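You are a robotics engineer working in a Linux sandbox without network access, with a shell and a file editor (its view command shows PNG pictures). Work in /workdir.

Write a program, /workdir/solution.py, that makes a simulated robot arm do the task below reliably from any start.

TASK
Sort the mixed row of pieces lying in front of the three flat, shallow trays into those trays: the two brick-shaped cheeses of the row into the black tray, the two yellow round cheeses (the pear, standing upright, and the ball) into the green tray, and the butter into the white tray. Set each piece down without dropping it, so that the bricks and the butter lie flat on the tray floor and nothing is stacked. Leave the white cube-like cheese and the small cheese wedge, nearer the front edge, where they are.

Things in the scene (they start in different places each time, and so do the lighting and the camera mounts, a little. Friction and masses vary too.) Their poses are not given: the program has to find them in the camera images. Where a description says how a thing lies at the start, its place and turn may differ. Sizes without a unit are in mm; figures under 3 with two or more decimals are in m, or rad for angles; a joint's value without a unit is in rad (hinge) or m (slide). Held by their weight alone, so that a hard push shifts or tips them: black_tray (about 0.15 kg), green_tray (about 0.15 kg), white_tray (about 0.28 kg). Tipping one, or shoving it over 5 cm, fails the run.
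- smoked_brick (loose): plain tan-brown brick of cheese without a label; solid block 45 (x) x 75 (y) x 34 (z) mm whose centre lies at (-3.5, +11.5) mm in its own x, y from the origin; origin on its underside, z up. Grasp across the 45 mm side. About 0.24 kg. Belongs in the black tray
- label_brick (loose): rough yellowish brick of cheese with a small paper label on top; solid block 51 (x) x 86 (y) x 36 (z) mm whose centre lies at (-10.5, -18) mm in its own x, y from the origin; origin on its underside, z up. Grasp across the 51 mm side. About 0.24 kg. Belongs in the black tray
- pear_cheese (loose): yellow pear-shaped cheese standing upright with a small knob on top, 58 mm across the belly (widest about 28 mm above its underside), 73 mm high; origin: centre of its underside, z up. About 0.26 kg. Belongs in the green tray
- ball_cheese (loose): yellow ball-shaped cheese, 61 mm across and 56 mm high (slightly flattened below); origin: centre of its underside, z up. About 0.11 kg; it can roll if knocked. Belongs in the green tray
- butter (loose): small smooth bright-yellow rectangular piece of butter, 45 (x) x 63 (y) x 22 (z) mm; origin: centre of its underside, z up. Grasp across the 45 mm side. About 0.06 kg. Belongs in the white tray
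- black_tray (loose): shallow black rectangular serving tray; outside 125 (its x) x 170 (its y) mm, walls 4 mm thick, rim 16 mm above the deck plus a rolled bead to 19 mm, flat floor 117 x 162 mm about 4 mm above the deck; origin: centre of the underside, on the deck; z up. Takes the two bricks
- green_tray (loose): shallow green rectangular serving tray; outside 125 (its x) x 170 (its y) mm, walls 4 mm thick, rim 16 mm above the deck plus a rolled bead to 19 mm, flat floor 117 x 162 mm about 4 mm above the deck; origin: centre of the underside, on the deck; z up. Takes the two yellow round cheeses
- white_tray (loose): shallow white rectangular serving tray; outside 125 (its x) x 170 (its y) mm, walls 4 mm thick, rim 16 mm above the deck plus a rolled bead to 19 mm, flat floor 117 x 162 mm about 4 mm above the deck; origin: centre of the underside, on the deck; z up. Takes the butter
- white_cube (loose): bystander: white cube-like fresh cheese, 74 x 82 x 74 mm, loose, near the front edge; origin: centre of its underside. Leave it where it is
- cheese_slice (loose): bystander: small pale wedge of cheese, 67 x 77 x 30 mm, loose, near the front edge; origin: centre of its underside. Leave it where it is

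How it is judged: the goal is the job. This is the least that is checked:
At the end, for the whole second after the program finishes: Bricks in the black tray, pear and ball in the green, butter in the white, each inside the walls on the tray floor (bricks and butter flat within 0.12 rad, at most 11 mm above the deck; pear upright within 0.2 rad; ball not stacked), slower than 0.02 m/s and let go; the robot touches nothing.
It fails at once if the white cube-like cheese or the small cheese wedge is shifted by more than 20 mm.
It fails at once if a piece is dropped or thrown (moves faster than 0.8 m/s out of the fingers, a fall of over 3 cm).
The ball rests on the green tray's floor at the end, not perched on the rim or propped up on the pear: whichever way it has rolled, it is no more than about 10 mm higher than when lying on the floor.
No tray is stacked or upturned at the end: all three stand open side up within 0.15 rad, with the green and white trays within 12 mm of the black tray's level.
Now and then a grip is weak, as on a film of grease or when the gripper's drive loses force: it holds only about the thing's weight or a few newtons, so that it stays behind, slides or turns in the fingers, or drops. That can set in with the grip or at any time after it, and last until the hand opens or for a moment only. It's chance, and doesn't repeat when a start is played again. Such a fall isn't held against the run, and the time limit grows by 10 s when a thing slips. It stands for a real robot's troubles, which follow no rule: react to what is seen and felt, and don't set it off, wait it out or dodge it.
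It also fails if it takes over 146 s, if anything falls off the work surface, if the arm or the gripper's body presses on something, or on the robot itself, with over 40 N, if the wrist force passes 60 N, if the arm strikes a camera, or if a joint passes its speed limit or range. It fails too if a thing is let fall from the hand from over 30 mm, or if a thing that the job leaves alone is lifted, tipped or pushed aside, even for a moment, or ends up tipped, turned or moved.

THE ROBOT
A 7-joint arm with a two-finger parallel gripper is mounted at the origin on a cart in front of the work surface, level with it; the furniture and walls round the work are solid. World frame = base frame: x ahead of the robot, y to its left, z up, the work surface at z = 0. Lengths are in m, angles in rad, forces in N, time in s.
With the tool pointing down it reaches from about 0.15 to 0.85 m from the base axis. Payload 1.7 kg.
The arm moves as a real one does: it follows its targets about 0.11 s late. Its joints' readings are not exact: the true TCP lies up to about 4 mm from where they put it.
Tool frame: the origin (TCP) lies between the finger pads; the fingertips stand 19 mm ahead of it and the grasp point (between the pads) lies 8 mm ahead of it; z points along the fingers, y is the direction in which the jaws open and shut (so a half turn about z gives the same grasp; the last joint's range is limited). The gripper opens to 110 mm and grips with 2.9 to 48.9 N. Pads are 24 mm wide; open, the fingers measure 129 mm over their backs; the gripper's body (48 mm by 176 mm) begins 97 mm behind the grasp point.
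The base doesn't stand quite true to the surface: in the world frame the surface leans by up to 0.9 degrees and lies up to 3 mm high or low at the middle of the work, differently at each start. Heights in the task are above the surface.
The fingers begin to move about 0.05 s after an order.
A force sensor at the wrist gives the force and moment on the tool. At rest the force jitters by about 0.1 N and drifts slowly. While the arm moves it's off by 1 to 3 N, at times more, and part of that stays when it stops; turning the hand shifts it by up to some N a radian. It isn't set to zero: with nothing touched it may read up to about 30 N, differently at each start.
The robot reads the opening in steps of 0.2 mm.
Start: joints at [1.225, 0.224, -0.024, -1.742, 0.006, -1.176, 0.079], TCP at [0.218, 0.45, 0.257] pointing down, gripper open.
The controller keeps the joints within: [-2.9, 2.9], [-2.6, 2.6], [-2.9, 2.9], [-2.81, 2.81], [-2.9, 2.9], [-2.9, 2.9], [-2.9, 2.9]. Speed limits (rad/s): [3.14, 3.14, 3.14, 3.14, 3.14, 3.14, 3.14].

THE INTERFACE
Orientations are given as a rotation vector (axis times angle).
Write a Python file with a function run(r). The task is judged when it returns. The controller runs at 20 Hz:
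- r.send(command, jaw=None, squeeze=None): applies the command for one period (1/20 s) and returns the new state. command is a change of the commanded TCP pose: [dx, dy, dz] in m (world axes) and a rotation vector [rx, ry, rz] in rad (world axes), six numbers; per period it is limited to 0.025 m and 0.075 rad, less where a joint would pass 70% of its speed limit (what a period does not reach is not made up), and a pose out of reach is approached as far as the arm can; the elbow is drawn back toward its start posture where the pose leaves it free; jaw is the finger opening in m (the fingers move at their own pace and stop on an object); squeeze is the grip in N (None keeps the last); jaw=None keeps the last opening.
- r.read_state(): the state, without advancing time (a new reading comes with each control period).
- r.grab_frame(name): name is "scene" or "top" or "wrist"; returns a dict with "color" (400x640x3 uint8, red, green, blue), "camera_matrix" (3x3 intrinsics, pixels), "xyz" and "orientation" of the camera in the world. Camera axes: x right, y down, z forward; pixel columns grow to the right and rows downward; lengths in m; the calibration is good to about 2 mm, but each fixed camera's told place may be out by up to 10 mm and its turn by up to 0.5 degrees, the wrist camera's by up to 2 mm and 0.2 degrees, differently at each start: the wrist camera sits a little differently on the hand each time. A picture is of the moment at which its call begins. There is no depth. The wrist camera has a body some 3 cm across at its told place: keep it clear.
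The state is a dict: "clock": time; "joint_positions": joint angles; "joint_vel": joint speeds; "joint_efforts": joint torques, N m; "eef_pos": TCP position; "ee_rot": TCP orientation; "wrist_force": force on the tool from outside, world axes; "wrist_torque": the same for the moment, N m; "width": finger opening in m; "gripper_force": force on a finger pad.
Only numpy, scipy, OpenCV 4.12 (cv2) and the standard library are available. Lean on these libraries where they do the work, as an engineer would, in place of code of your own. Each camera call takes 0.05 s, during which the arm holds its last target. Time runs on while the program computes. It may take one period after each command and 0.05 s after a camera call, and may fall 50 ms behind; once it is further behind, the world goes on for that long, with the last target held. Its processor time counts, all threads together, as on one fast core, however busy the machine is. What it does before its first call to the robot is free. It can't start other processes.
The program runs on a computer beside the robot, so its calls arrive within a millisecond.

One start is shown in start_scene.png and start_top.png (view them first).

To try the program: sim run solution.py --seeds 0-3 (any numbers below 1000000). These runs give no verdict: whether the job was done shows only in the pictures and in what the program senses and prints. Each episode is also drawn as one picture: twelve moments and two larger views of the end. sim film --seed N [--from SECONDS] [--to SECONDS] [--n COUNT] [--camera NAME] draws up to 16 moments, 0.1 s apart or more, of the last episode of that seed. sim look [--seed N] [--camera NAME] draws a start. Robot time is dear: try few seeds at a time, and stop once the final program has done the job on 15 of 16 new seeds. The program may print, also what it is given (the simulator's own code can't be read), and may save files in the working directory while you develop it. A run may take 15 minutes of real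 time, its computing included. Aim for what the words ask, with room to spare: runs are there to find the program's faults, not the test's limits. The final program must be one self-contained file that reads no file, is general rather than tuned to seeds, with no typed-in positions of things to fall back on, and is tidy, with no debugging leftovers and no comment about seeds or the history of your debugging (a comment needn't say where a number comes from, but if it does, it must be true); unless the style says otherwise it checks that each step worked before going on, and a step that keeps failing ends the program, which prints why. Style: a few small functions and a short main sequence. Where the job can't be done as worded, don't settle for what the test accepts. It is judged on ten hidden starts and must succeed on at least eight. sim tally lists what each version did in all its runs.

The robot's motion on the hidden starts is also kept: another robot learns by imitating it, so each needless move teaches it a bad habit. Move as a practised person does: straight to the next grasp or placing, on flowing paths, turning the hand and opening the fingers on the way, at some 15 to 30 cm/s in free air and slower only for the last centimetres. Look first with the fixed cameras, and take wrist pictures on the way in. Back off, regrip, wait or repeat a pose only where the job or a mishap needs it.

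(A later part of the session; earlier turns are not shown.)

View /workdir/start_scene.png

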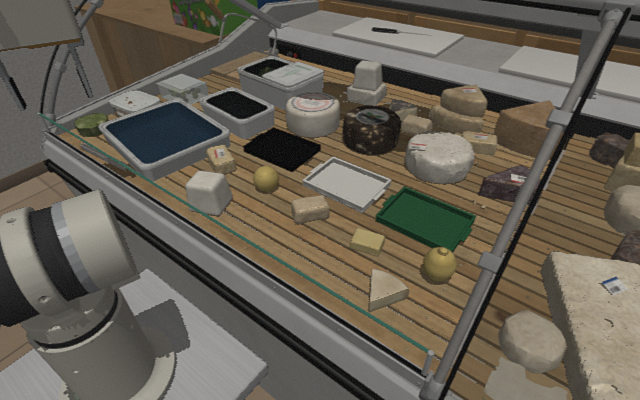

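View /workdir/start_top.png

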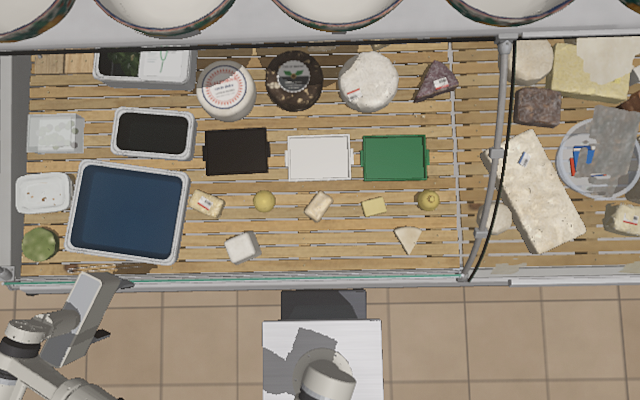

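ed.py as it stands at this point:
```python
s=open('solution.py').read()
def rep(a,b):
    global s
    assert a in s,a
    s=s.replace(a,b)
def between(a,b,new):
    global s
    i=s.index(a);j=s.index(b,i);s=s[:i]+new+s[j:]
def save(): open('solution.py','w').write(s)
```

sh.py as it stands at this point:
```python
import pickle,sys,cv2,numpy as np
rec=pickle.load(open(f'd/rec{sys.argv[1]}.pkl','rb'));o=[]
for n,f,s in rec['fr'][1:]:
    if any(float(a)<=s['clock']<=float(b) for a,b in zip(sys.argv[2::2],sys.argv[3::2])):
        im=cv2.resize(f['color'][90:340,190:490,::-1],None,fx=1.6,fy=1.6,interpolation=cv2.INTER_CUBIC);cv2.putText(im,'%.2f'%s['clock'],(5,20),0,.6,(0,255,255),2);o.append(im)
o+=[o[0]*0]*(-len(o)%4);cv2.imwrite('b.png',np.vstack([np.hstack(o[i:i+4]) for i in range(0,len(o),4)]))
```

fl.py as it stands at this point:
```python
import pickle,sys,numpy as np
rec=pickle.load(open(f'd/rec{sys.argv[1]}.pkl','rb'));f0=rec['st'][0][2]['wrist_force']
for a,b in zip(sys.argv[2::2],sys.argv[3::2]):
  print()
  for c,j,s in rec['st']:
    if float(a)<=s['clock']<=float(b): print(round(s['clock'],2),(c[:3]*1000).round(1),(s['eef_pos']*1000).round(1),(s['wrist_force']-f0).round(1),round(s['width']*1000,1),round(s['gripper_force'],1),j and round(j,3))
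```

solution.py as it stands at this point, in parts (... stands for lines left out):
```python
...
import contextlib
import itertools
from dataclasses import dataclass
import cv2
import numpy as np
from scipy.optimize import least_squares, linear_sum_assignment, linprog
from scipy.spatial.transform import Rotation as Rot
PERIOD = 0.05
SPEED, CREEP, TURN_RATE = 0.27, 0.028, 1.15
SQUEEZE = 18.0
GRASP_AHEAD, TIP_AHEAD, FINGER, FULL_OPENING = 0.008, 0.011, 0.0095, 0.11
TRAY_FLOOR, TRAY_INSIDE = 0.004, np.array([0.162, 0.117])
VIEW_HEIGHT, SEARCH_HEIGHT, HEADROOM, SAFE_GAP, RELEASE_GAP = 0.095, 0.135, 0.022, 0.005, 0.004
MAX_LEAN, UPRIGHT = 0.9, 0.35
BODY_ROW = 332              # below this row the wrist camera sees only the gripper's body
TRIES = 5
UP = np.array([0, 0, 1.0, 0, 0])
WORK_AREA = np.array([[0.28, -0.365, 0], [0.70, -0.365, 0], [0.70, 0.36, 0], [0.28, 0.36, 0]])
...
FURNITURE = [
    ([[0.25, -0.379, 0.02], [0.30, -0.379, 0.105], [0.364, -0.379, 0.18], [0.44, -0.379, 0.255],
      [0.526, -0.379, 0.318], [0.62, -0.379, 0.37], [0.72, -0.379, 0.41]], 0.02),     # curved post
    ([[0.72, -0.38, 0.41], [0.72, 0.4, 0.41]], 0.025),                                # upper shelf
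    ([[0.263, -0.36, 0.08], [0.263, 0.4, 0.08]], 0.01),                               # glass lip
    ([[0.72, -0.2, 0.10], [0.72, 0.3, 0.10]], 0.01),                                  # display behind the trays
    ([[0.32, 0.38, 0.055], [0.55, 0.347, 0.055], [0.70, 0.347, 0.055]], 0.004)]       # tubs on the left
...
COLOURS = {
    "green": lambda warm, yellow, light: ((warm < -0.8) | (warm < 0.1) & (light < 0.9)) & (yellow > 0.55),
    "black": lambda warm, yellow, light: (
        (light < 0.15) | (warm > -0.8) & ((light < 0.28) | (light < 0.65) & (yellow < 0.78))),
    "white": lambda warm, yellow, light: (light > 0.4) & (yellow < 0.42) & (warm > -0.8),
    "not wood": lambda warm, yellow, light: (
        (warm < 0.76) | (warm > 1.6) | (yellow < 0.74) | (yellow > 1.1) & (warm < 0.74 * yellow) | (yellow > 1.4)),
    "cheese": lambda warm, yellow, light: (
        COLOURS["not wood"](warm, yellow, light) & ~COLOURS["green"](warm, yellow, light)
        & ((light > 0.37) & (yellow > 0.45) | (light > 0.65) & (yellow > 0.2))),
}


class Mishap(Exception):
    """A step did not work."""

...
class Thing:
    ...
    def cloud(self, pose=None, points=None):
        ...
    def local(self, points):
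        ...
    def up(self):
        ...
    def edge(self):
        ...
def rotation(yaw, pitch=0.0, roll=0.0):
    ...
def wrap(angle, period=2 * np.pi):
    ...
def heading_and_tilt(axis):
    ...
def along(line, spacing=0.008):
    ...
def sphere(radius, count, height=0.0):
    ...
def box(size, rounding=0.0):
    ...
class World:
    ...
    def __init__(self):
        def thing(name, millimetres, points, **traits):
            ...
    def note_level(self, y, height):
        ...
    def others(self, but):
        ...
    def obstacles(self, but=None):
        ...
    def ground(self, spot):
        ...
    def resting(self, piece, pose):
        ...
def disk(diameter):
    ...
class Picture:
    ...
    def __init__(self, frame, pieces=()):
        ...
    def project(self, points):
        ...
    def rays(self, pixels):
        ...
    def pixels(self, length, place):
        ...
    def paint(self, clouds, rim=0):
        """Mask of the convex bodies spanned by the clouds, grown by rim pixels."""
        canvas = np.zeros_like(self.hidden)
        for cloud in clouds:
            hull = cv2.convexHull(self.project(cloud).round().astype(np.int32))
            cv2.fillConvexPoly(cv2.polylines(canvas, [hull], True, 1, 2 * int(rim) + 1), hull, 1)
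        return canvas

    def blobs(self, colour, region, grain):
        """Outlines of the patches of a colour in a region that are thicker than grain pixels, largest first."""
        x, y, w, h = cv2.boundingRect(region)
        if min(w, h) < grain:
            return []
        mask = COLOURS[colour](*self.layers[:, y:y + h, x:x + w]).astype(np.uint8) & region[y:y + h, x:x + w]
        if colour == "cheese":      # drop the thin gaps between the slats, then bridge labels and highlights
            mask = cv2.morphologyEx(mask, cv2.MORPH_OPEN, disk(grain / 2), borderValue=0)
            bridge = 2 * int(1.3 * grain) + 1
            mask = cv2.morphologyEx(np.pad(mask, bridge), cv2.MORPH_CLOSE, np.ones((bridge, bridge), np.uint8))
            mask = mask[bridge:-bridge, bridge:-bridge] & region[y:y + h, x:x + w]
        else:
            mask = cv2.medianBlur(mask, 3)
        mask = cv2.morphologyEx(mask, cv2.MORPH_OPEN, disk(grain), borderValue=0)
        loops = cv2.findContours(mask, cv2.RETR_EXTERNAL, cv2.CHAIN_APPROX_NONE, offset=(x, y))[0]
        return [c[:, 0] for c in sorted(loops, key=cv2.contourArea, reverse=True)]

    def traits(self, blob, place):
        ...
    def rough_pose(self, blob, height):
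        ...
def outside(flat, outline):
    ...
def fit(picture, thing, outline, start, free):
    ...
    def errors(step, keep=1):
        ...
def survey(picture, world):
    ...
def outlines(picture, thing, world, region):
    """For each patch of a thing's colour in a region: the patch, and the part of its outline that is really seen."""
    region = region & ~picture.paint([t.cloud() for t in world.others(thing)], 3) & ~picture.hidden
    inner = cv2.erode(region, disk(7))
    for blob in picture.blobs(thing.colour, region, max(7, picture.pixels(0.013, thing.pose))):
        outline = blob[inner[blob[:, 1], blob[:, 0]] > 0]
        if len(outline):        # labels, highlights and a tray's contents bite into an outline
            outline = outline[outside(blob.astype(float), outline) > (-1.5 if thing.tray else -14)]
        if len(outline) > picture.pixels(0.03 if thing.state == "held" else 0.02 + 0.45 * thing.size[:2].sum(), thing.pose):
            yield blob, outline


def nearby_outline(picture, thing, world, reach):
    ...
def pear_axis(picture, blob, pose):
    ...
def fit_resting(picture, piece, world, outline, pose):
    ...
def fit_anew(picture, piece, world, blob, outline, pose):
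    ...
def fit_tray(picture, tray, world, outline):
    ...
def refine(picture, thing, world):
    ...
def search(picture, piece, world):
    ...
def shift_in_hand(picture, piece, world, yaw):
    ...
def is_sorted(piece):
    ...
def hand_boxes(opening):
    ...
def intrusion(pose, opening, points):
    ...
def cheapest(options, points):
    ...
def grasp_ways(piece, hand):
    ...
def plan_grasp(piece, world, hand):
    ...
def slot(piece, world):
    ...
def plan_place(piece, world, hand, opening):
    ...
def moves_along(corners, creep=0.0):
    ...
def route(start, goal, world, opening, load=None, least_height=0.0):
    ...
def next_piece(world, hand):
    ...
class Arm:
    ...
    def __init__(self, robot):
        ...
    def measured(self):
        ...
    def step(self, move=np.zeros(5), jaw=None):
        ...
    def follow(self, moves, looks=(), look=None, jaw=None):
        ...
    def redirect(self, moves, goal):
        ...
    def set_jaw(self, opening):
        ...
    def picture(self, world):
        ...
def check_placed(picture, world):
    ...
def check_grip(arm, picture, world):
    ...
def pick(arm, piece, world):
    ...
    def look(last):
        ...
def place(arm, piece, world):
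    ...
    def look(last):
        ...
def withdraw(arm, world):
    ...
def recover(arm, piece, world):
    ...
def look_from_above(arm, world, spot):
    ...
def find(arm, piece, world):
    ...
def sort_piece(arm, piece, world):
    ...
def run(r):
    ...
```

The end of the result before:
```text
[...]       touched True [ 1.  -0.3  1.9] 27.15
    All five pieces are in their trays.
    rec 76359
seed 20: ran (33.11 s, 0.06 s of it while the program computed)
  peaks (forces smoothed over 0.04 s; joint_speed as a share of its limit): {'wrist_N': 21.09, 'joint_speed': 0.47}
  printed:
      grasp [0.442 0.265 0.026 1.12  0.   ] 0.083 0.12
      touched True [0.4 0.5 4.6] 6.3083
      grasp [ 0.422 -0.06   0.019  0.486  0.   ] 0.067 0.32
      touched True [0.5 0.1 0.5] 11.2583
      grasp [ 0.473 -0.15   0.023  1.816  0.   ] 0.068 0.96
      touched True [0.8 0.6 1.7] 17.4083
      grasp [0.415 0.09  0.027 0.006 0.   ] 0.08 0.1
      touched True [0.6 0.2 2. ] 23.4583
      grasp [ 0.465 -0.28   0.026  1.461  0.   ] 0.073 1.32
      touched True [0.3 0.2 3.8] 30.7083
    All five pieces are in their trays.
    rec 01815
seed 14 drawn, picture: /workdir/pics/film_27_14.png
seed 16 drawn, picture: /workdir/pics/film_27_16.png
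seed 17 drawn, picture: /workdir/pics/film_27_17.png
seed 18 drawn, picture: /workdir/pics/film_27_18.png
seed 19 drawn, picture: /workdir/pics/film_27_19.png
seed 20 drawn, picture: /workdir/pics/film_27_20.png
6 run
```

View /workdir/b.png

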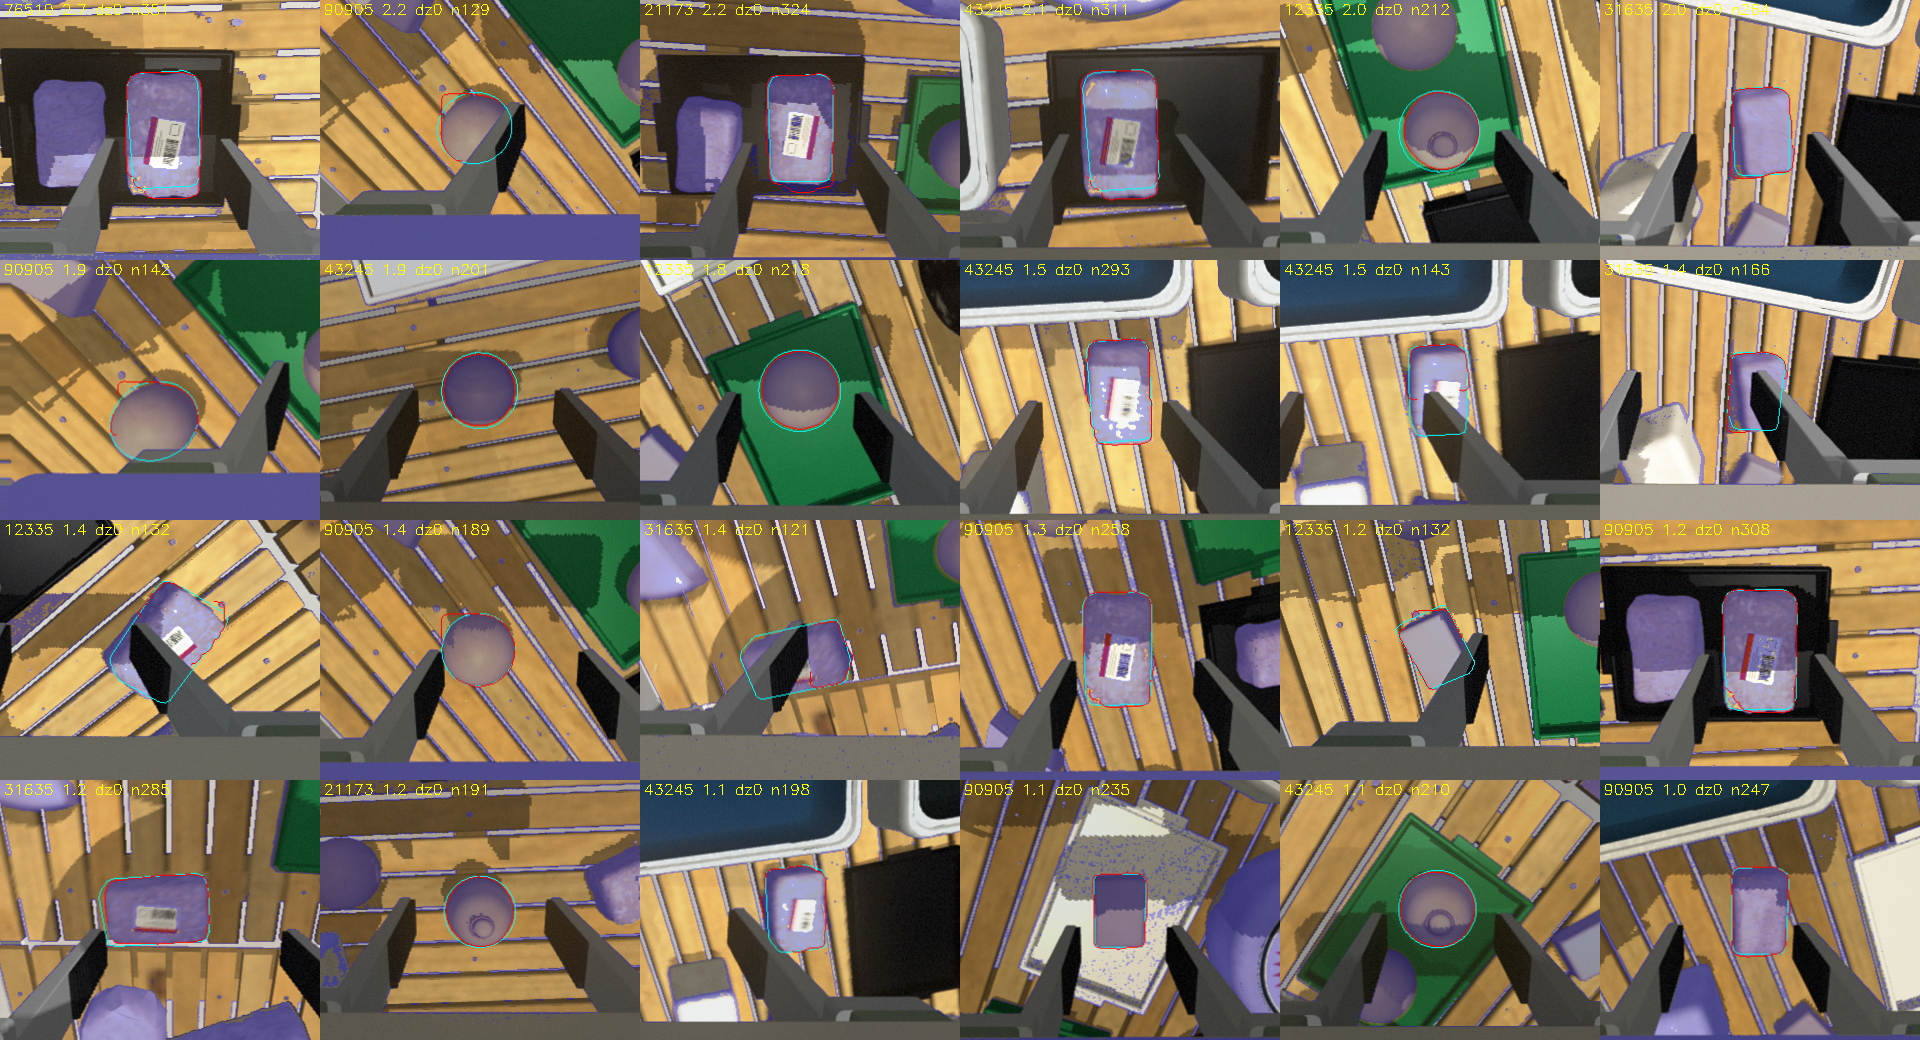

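```bash
cd /workdir; python3 - <<'E'
from ed import *
rep("def blobs(self, colour, region, grain):","def blobs(self, colour, region, grain, least_yellow=-np.inf):")
rep('''        mask = COLOURS[colour](*self.layers[:, y:y + h, x:x + w]).astype(np.uint8) & region[y:y + h, x:x + w]
''','''        layers, region = self.layers[:, y:y + h, x:x + w], region[y:y + h, x:x + w]
        mask = region & COLOURS[colour](*layers) & (layers[1] > least_yellow)
''')
rep("mask[bridge:-bridge, bridge:-bridge] & region[y:y + h, x:x + w]","mask[bridge:-bridge, bridge:-bridge] & region")
rep("disk(grain / 2)","disk(0.65 * grain)")
rep('''(light > 0.65) & (yellow > 0.2))''','''(light > 0.65))''')
rep('''    for blob in picture.blobs(thing.colour, region, max(7, picture.pixels(0.013, thing.pose))):''','''    grain = max(7, picture.pixels(0.013, thing.pose))
    for blob in picture.blobs(thing.colour, region, grain, thing.yellow / 2 if thing.tray else -np.inf):''')
save()
E
python3 ut.py "'tray' not in c[2] and c[1][0]=='wrist' and c[3][c[2]][1] in ('lying','placed')" b.png
cat > pl.py <<'E'
import pickle,sys,numpy as np,cv2
rec=pickle.load(open(f'd/rec{sys.argv[1]}.pkl','rb'));t=np.array([s['clock'] for c,j,s in rec['st']]);p=np.array([s['eef_pos'] for c,j,s in rec['st']]);w=np.array([s['width'] for c,j,s in rec['st']])
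v=np.linalg.norm(np.diff(p,axis=0),axis=1)/np.diff(t);im=np.full((900,1800,3),255,'u1')
def pl(x,y,c): cv2.polylines(im,[np.c_[x,y].astype('i')],False,c,1,cv2.LINE_AA)
for k in (0,.1,.2,.3): pl([0,1800],[400-k*1000]*2,(200,200,200))
pl(t[1:]*58,400-v*1000,(0,0,200));pl(t*58,400-p[:,2]*1000,(200,0,0));pl(t*58,400-w*1000,(0,150,0))
pl(450-p[:,1]*1000,1100-p[:,0]*1000,(0,0,0));pl(1350-p[:,1]*1000,850-p[:,2]*1000,(0,0,0));cv2.imwrite('a.png',im)
E
python3 pl.py 61469
cat > hook.py <<'E'

# dev only: let go in mid-carry, low down, the first time a piece is carried
_step=Arm.step;_done={}
def step(self,move=np.zeros(5),jaw=None):
    p=self.load
    if p and p.name in HOOK and p.name not in _done and p.pose[0]>p.tray.pose[0]-HOOK[p.name]:
        _done[p.name]=1;print('HOOK drop',p.pose.round(3))
        for k in range(3): _step(self,move,self.grip_width+0.02)
        self.state['width']=0.0;self._fake=6;return
    _step(self,move,jaw)
    if getattr(self,'_fake',0)>0: self._fake-=1;self.state['width']=0.0
    elif self.load and self.state['gripper_force']<.5 and self.state['width']>self.grip_width+.01: self.state['width']=0.0
Arm.step=step
E
. fn.sh; mkhook "{'pear':0.1,'ball':0.1,'label brick':0.09,'smoked brick':0.06,'butter':0.08}"; sim run devh.py --seeds 17,19 >log3.txt;  grep -v "refine\|route\|inhand\|pear axis\|check.*sorted" log3.txt
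```

View /workdir/a.png

```text
104 [0.76 0.93 1.31 1.88] 0.01401128331730773
seed 17: ran (19.6 s, 0.25 s of it while the program computed)
  peaks (forces smoothed over 0.04 s; joint_speed as a share of its limit): {'wrist_N': 31.89, 'joint_speed': 0.61}
  printed:
    label brick lying [0.481 0.313 0.02  1.132 0.    0.   ] 0.0
      grasp [0.481 0.313 0.02  1.132 0.   ] 0.073 0.13
      gripped 0.051 18.0 2.85
      place [ 0.623  0.243  0.029 -0.028 -0.   ]
    HOOK drop [ 0.534  0.29   0.099  0.853 -0.003  0.   ]
    label brick: it slipped out of the fingers.
    label brick lost [ 0.569  0.271  0.099  0.514 -0.003  0.   ] 4.5
       search label brick 141 [515.6 310.3  31.5] [0.48 0.   1.57] 1.56 0.23
      grasp [ 0.516  0.31   0.039  2.054 -0.9  ] 0.108 5.83
    label brick: the hand met something on the way to it.
    label brick lost [0.509 0.317 0.032 0.467 0.    1.571] 8.325
       search label brick 219 [513.8 310.7  31.9] [0.6  0.   1.57] 0.77 0.21
      grasp [ 0.514  0.311  0.039  2.171 -0.6  ] 0.098 26.85
    label brick: the hand met something on the way to it.
    label brick lost [0.513 0.31  0.032 0.58  0.    1.571] 11.9333
       search label brick 222 [513.9 310.7  31.9] [0.6  0.   1.57] 0.74 0.21
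      grasp [ 0.514  0.311  0.039  2.167 -0.6  ] 0.098 26.18
    label brick: the hand met something on the way to it.
    label brick lost [0.514 0.31  0.032 0.581 0.    1.571] 15.3333
       search label brick 226 [513.9 310.5  31.9] [0.59 0.   1.57] 0.77 0.21
      grasp [ 0.514  0.31   0.039  2.165 -0.6  ] 0.098 24.81
    label brick: the hand met something on the way to it.
    Stopped: the label brick failed 5 times.
    rec 61469
seed 19: ran (47.83 s, 0.17 s of it while the program computed)
  peaks (forces smoothed over 0.04 s; joint_speed as a share of its limit): {'wrist_N': 17.28, 'joint_speed': 0.59}
  printed:
    butter lying [0.472 0.299 0.012 1.962 0.    0.   ] 0.0
      grasp [0.472 0.299 0.02  1.962 0.   ] 0.067 0.71
      gripped 0.0451 18.0 2.85
      place [ 6.090e-01  2.260e-01  2.500e-02  1.879e+00 -1.000e-03]
    HOOK drop [ 0.53   0.262  0.054  1.877 -0.    -0.   ]
    butter: it slipped out of the fingers.
    butter lost [ 5.940e-01  2.320e-01  5.200e-02  1.876e+00 -1.000e-03 -0.000e+00] 4.25
       search butter 195 [574.2 262.2  17. ] [1.48 0.   0.  ] 0.61 0.12
    smoked brick lying [0.472 0.138 0.018 1.542 0.    0.   ] 5.35
      grasp [0.472 0.138 0.021 1.542 0.   ] 0.068 0.38
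      gripped 0.0458 17.9 7.4
      place [ 0.602  0.048  0.027 -0.071 -0.   ]
    HOOK drop [ 0.546  0.087  0.065  0.568 -0.002 -0.   ]
    smoked brick: it slipped out of the fingers.
    smoked brick lost [ 0.581  0.058  0.062  0.188 -0.002 -0.   ] 9.4
       search smoked brick 249 [577.3  60.1  30.1] [0.05 0.2  0.03] 1.09 0.12
      grasp [0.577 0.06  0.04  0.05  0.15 ] 0.063 4.61
      gripped 0.0514 16.9 12.4583
      place [ 0.603  0.043  0.03  -0.082 -0.047]
      touched True [-0.   0.4  1.1] 13.9583
    ball lying [ 4.540e-01 -2.000e-03  2.900e-02  2.679e+00  0.000e+00  0.000e+00] 14.1583
      grasp [ 0.454 -0.002  0.026 -0.081  0.   ] 0.083 0.12
      gripped 0.0583 18.0 16.5083
      place [ 0.589 -0.163  0.027 -1.083  0.002]
    HOOK drop [ 4.930e-01 -2.700e-02  7.200e-02  2.891e+00  2.000e-03  0.000e+00]
    ball: it slipped out of the fingers.
    ball lost [ 5.58e-01 -8.10e-02  7.10e-02  2.57e+00 -1.00e-03  0.00e+00] 17.8083
       search ball 62 [362.  -56.1  28.5] [1.55 0.   0.  ] 0.34 0.03
       search ball 31 [ 391.5 -396.9   23.7] [3.01 0.   0.  ] 1.16 0.52
       search ball 183 [360.8 -67.2  28.4] [3.14 0.   0.  ] 0.32 0.1
      grasp [ 0.361 -0.067  0.026  0.     0.   ] 0.083 0.1
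      gripped 0.0581 18.0 25.4583
      place [ 0.589 -0.164  0.027 -1.     0.002]
      touched True [0.9 0.1 1.7] 28.2083
    pear lying [ 0.465 -0.134  0.028  0.644  0.     0.   ] 28.4583
      grasp [ 0.465 -0.134  0.026 -1.017  0.   ] 0.08 0.3
      gripped 0.0562 17.9 30.8083
      place [ 5.860e-01 -2.460e-01  3.000e-02 -1.017e+00  1.000e-03]
    HOOK drop [ 0.49  -0.157  0.113  0.554  0.    -0.002]
    pear: it slipped out of the fingers.
    pear lost [ 0.547 -0.21   0.112  0.553  0.    -0.   ] 32.3083
       search pear 171 [ 587.  -232.6   32.6] [1.17 0.   0.  ] 1.77 0.11
    label brick lying [ 0.477 -0.295  0.02   1.718  0.     0.   ] 33.1583
      grasp [ 0.477 -0.295  0.02   1.718  0.   ] 0.063 2.41
      gripped 0.0512 17.9 36.9583
      place [ 0.6   -0.027  0.025 -0.07   0.001]
    HOOK drop [ 5.150e-01 -2.160e-01  1.050e-01  1.175e+00 -1.000e-03  0.000e+00]
    label brick: it slipped out of the fingers.
    label brick lost [ 0.54  -0.162  0.105  0.827 -0.002  0.   ] 38.7583
       search label brick 149 [ 538.5 -165.6   30.8] [1.44 0.   1.57] 1.49 0.12
      grasp [ 0.539 -0.166  0.035 -0.133  0.15 ] 0.108 5.98
      gripped 0.0869 17.8 42.475
      place [ 0.6   -0.025  0.025 -1.641 -0.9  ]
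      touched True [-0.9 -2.5 14.8] 45.425
    All five pieces are in their trays.
    rec 76359
seed 17 drawn, picture: /workdir/pics/film_29_17.png
seed 19 drawn, picture: /workdir/pics/film_29_19.png
2 run
```

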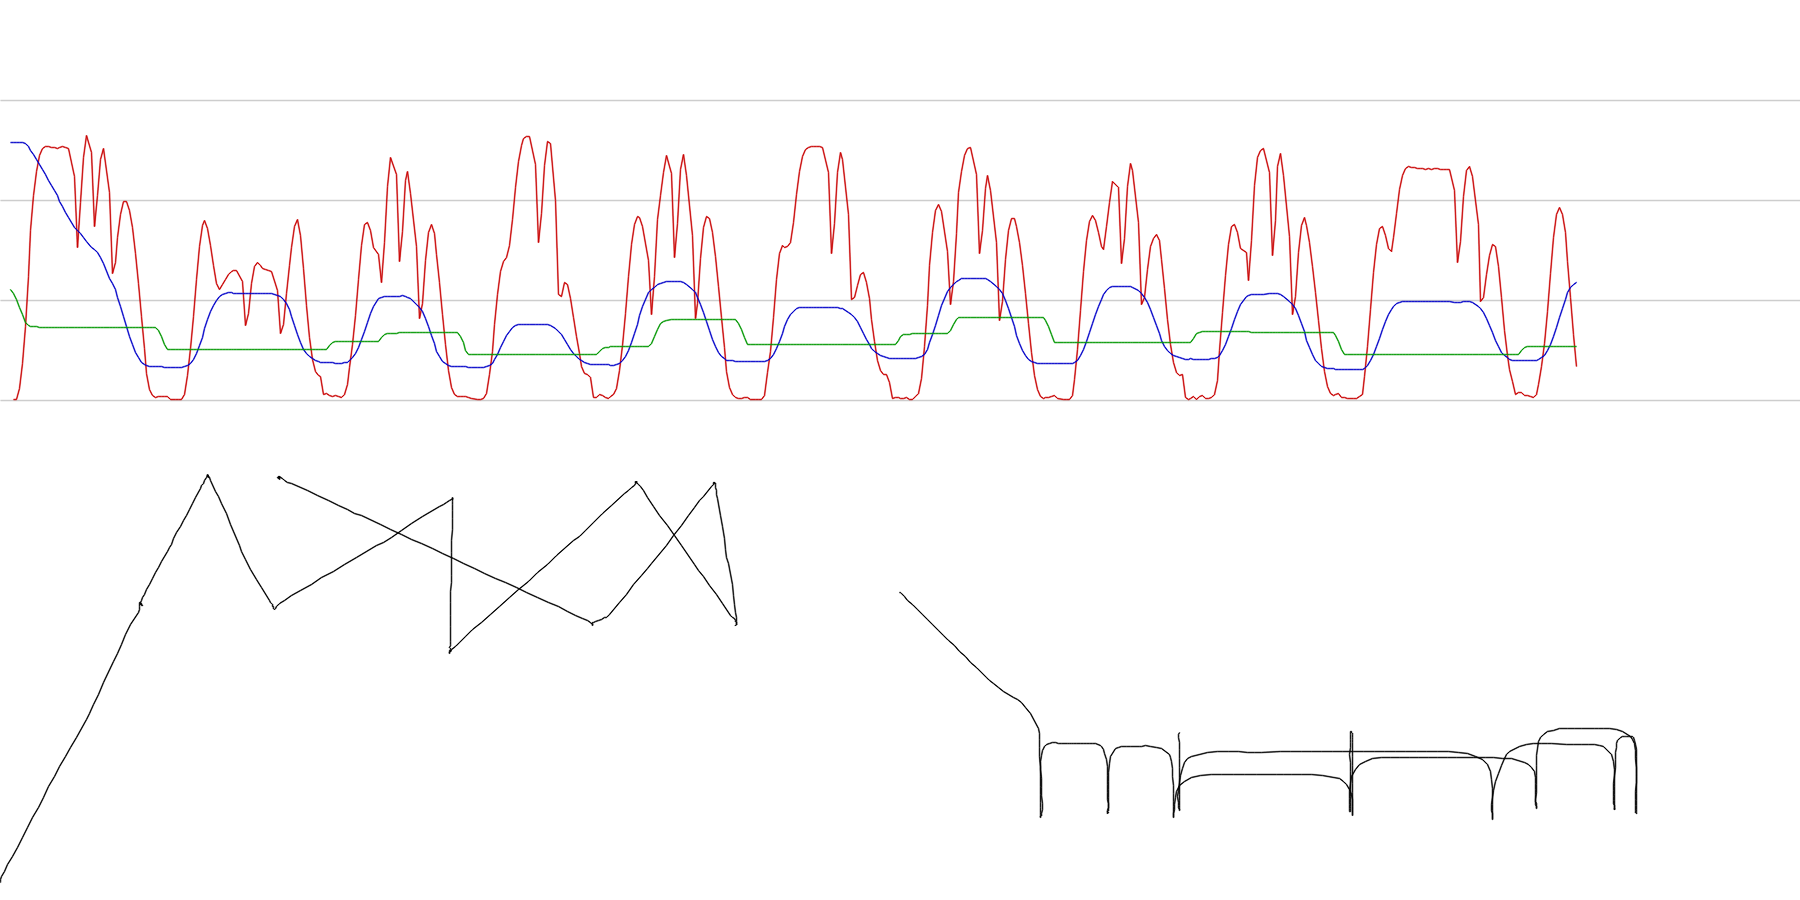

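View /workdir/pics/film_29_19.png

View /workdir/pics/film_29_17.png

```bash
cd /workdir; python3 sh.py 76359 5 5.4 10 10.6 33 33.2 39 40 42.4 42.6 45 48; awk '/^seed 19: ran/,0' log3.txt | grep -A12 "pear lost\|label brick lost"
```

View /workdir/b.png

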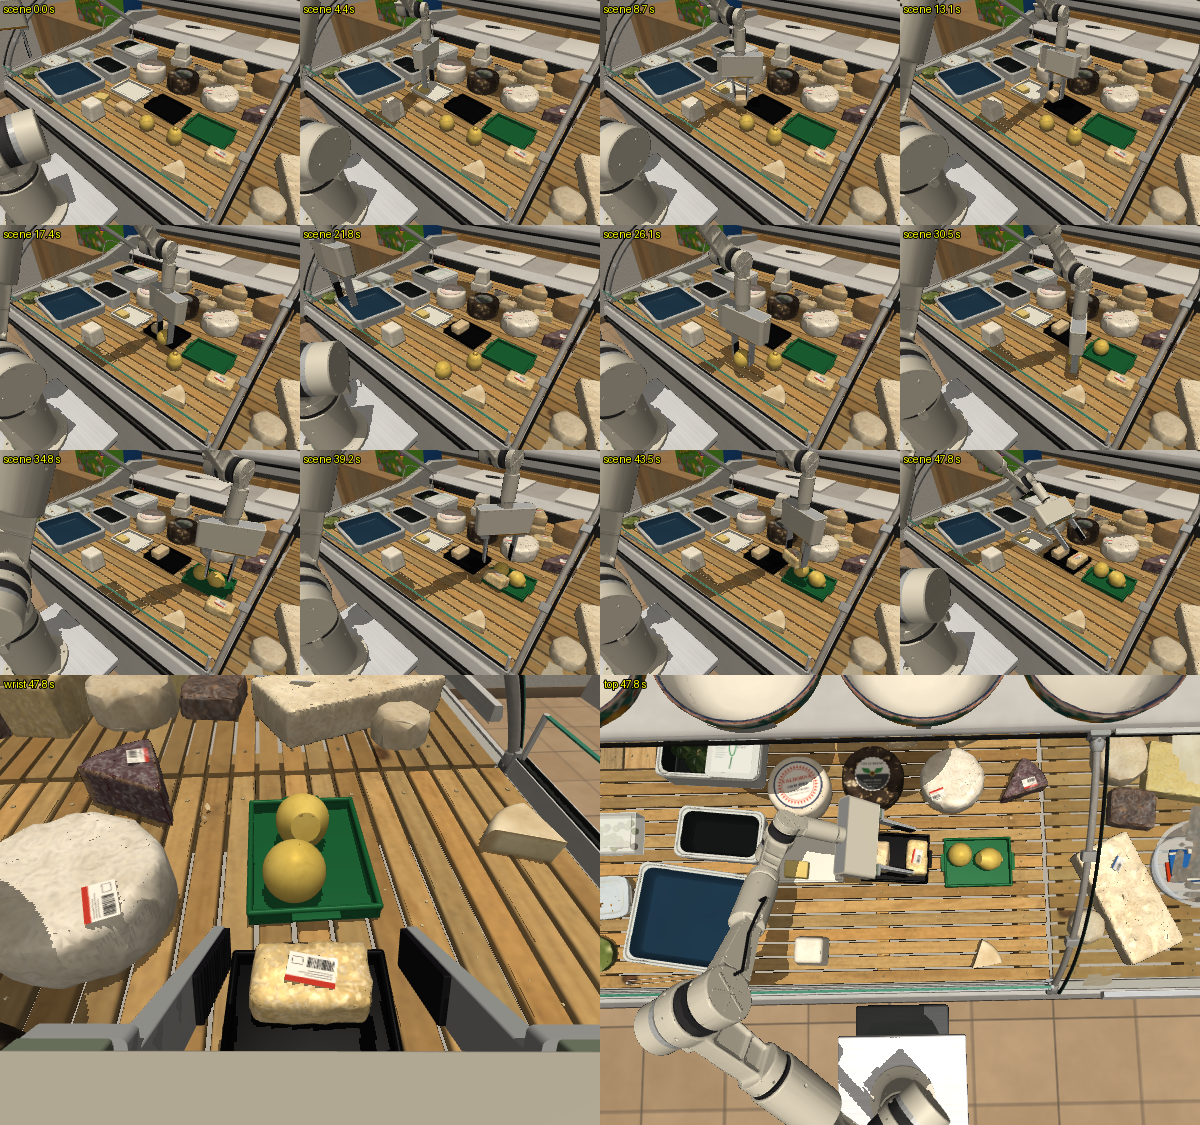

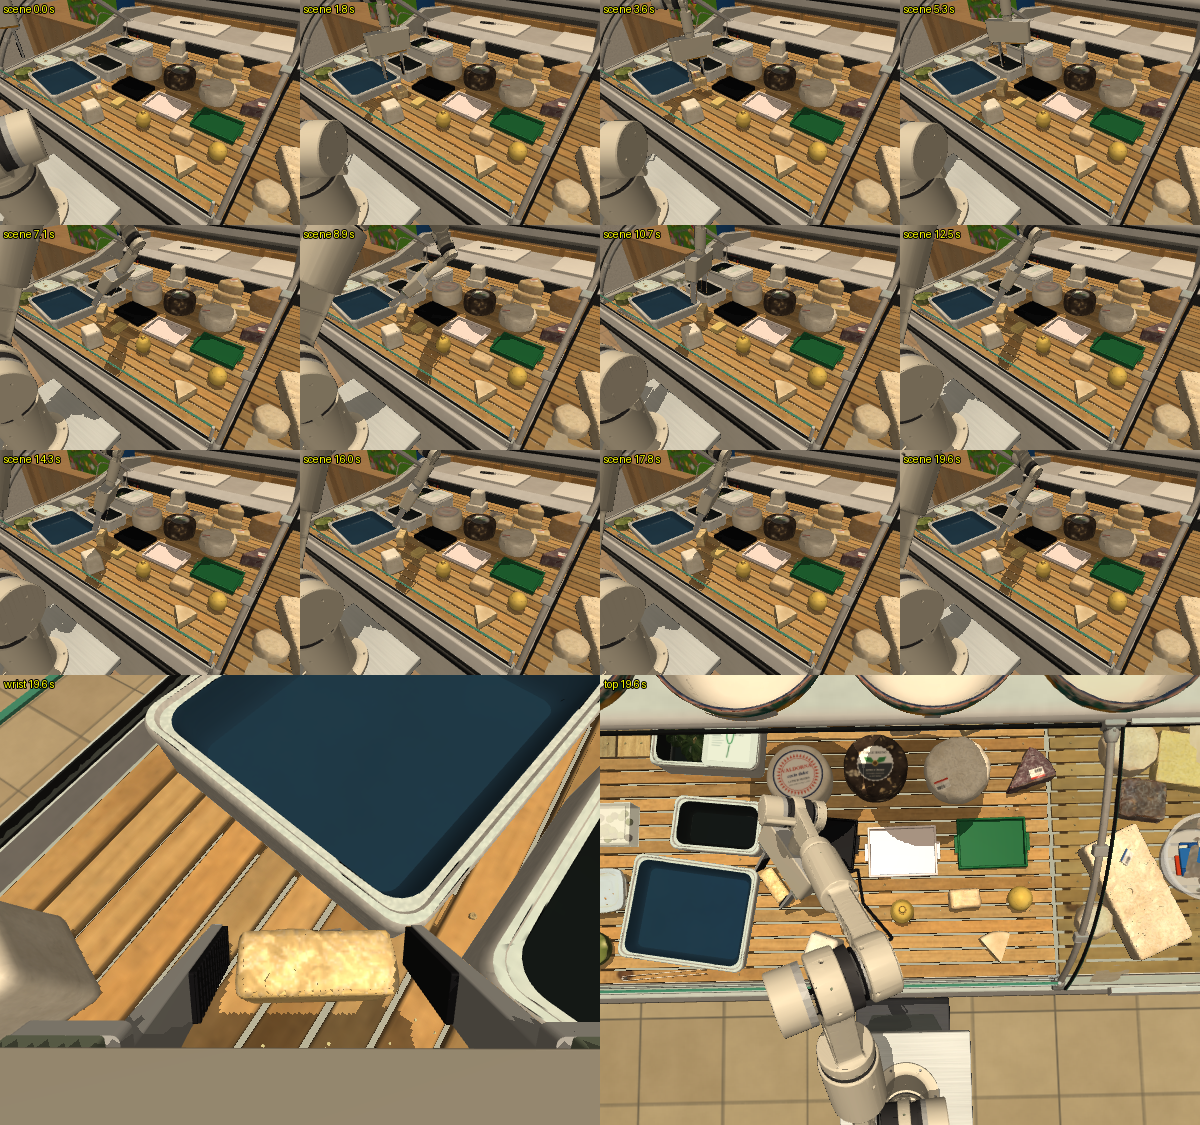

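```text
    pear lost [ 0.547 -0.21   0.112  0.553  0.    -0.   ] 32.3083
       route [0.155, 0.175, 0.175, 0.175, 0.195]
       refine green tray lying 491 [ 586.6 -206.9    9.8] [1.57 0.   0.  ] 0.76
       search pear 171 [ 587.  -232.6   32.6] [1.17 0.   0.  ] 1.77 0.11
    label brick lying [ 0.477 -0.295  0.02   1.718  0.     0.   ] 33.1583
      grasp [ 0.477 -0.295  0.02   1.718  0.   ] 0.063 2.41
       route [0.095]
       refine ball placed 204 [ 586.5 -165.1   33.4] [2.12 0.   0.  ] 1.04
      check ball sorted
       refine green tray lying 702 [ 586.5 -205.4    9.8] [1.58 0.   0.  ] 1.08
       refine label brick lying 149 [ 483.7 -295.9   19.8] [1.69 0.   0.  ] 0.75
       refine green tray lying 554 [ 584.8 -204.2    9.5] [1.58 0.   0.  ] 1.21
       refine label brick lying 271 [ 478.4 -294.3   19.5] [1.69 0.   0.  ] 1.03
--
    label brick lost [ 0.54  -0.162  0.105  0.827 -0.002  0.   ] 38.7583
       route [0.155, 0.175, 0.175, 0.175, 0.195]
       refine green tray lying 287 [ 585.7 -203.6    9.6] [1.58 0.   0.  ] 1.37
       search label brick 149 [ 538.5 -165.6   30.8] [1.44 0.   1.57] 1.49 0.12
      grasp [ 0.539 -0.166  0.035 -0.133  0.15 ] 0.108 5.98
       route [0.109]
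       refine ball placed 158 [ 604.8 -158.6   33.2] [2.12 0.   0.  ] 0.87
      check ball sorted
       refine green tray lying 514 [ 586.6 -204.1    9.5] [1.57 0.   0.  ] 0.95
       refine label brick lying 172 [ 547.1 -170.    30.7] [1.39 0.   1.57] 1.56
      gripped 0.0869 17.8 42.475
      place [ 0.6   -0.025  0.025 -1.641 -0.9  ]
       route [0.113, 0.135, 0.133, 0.133, 0.153]
```

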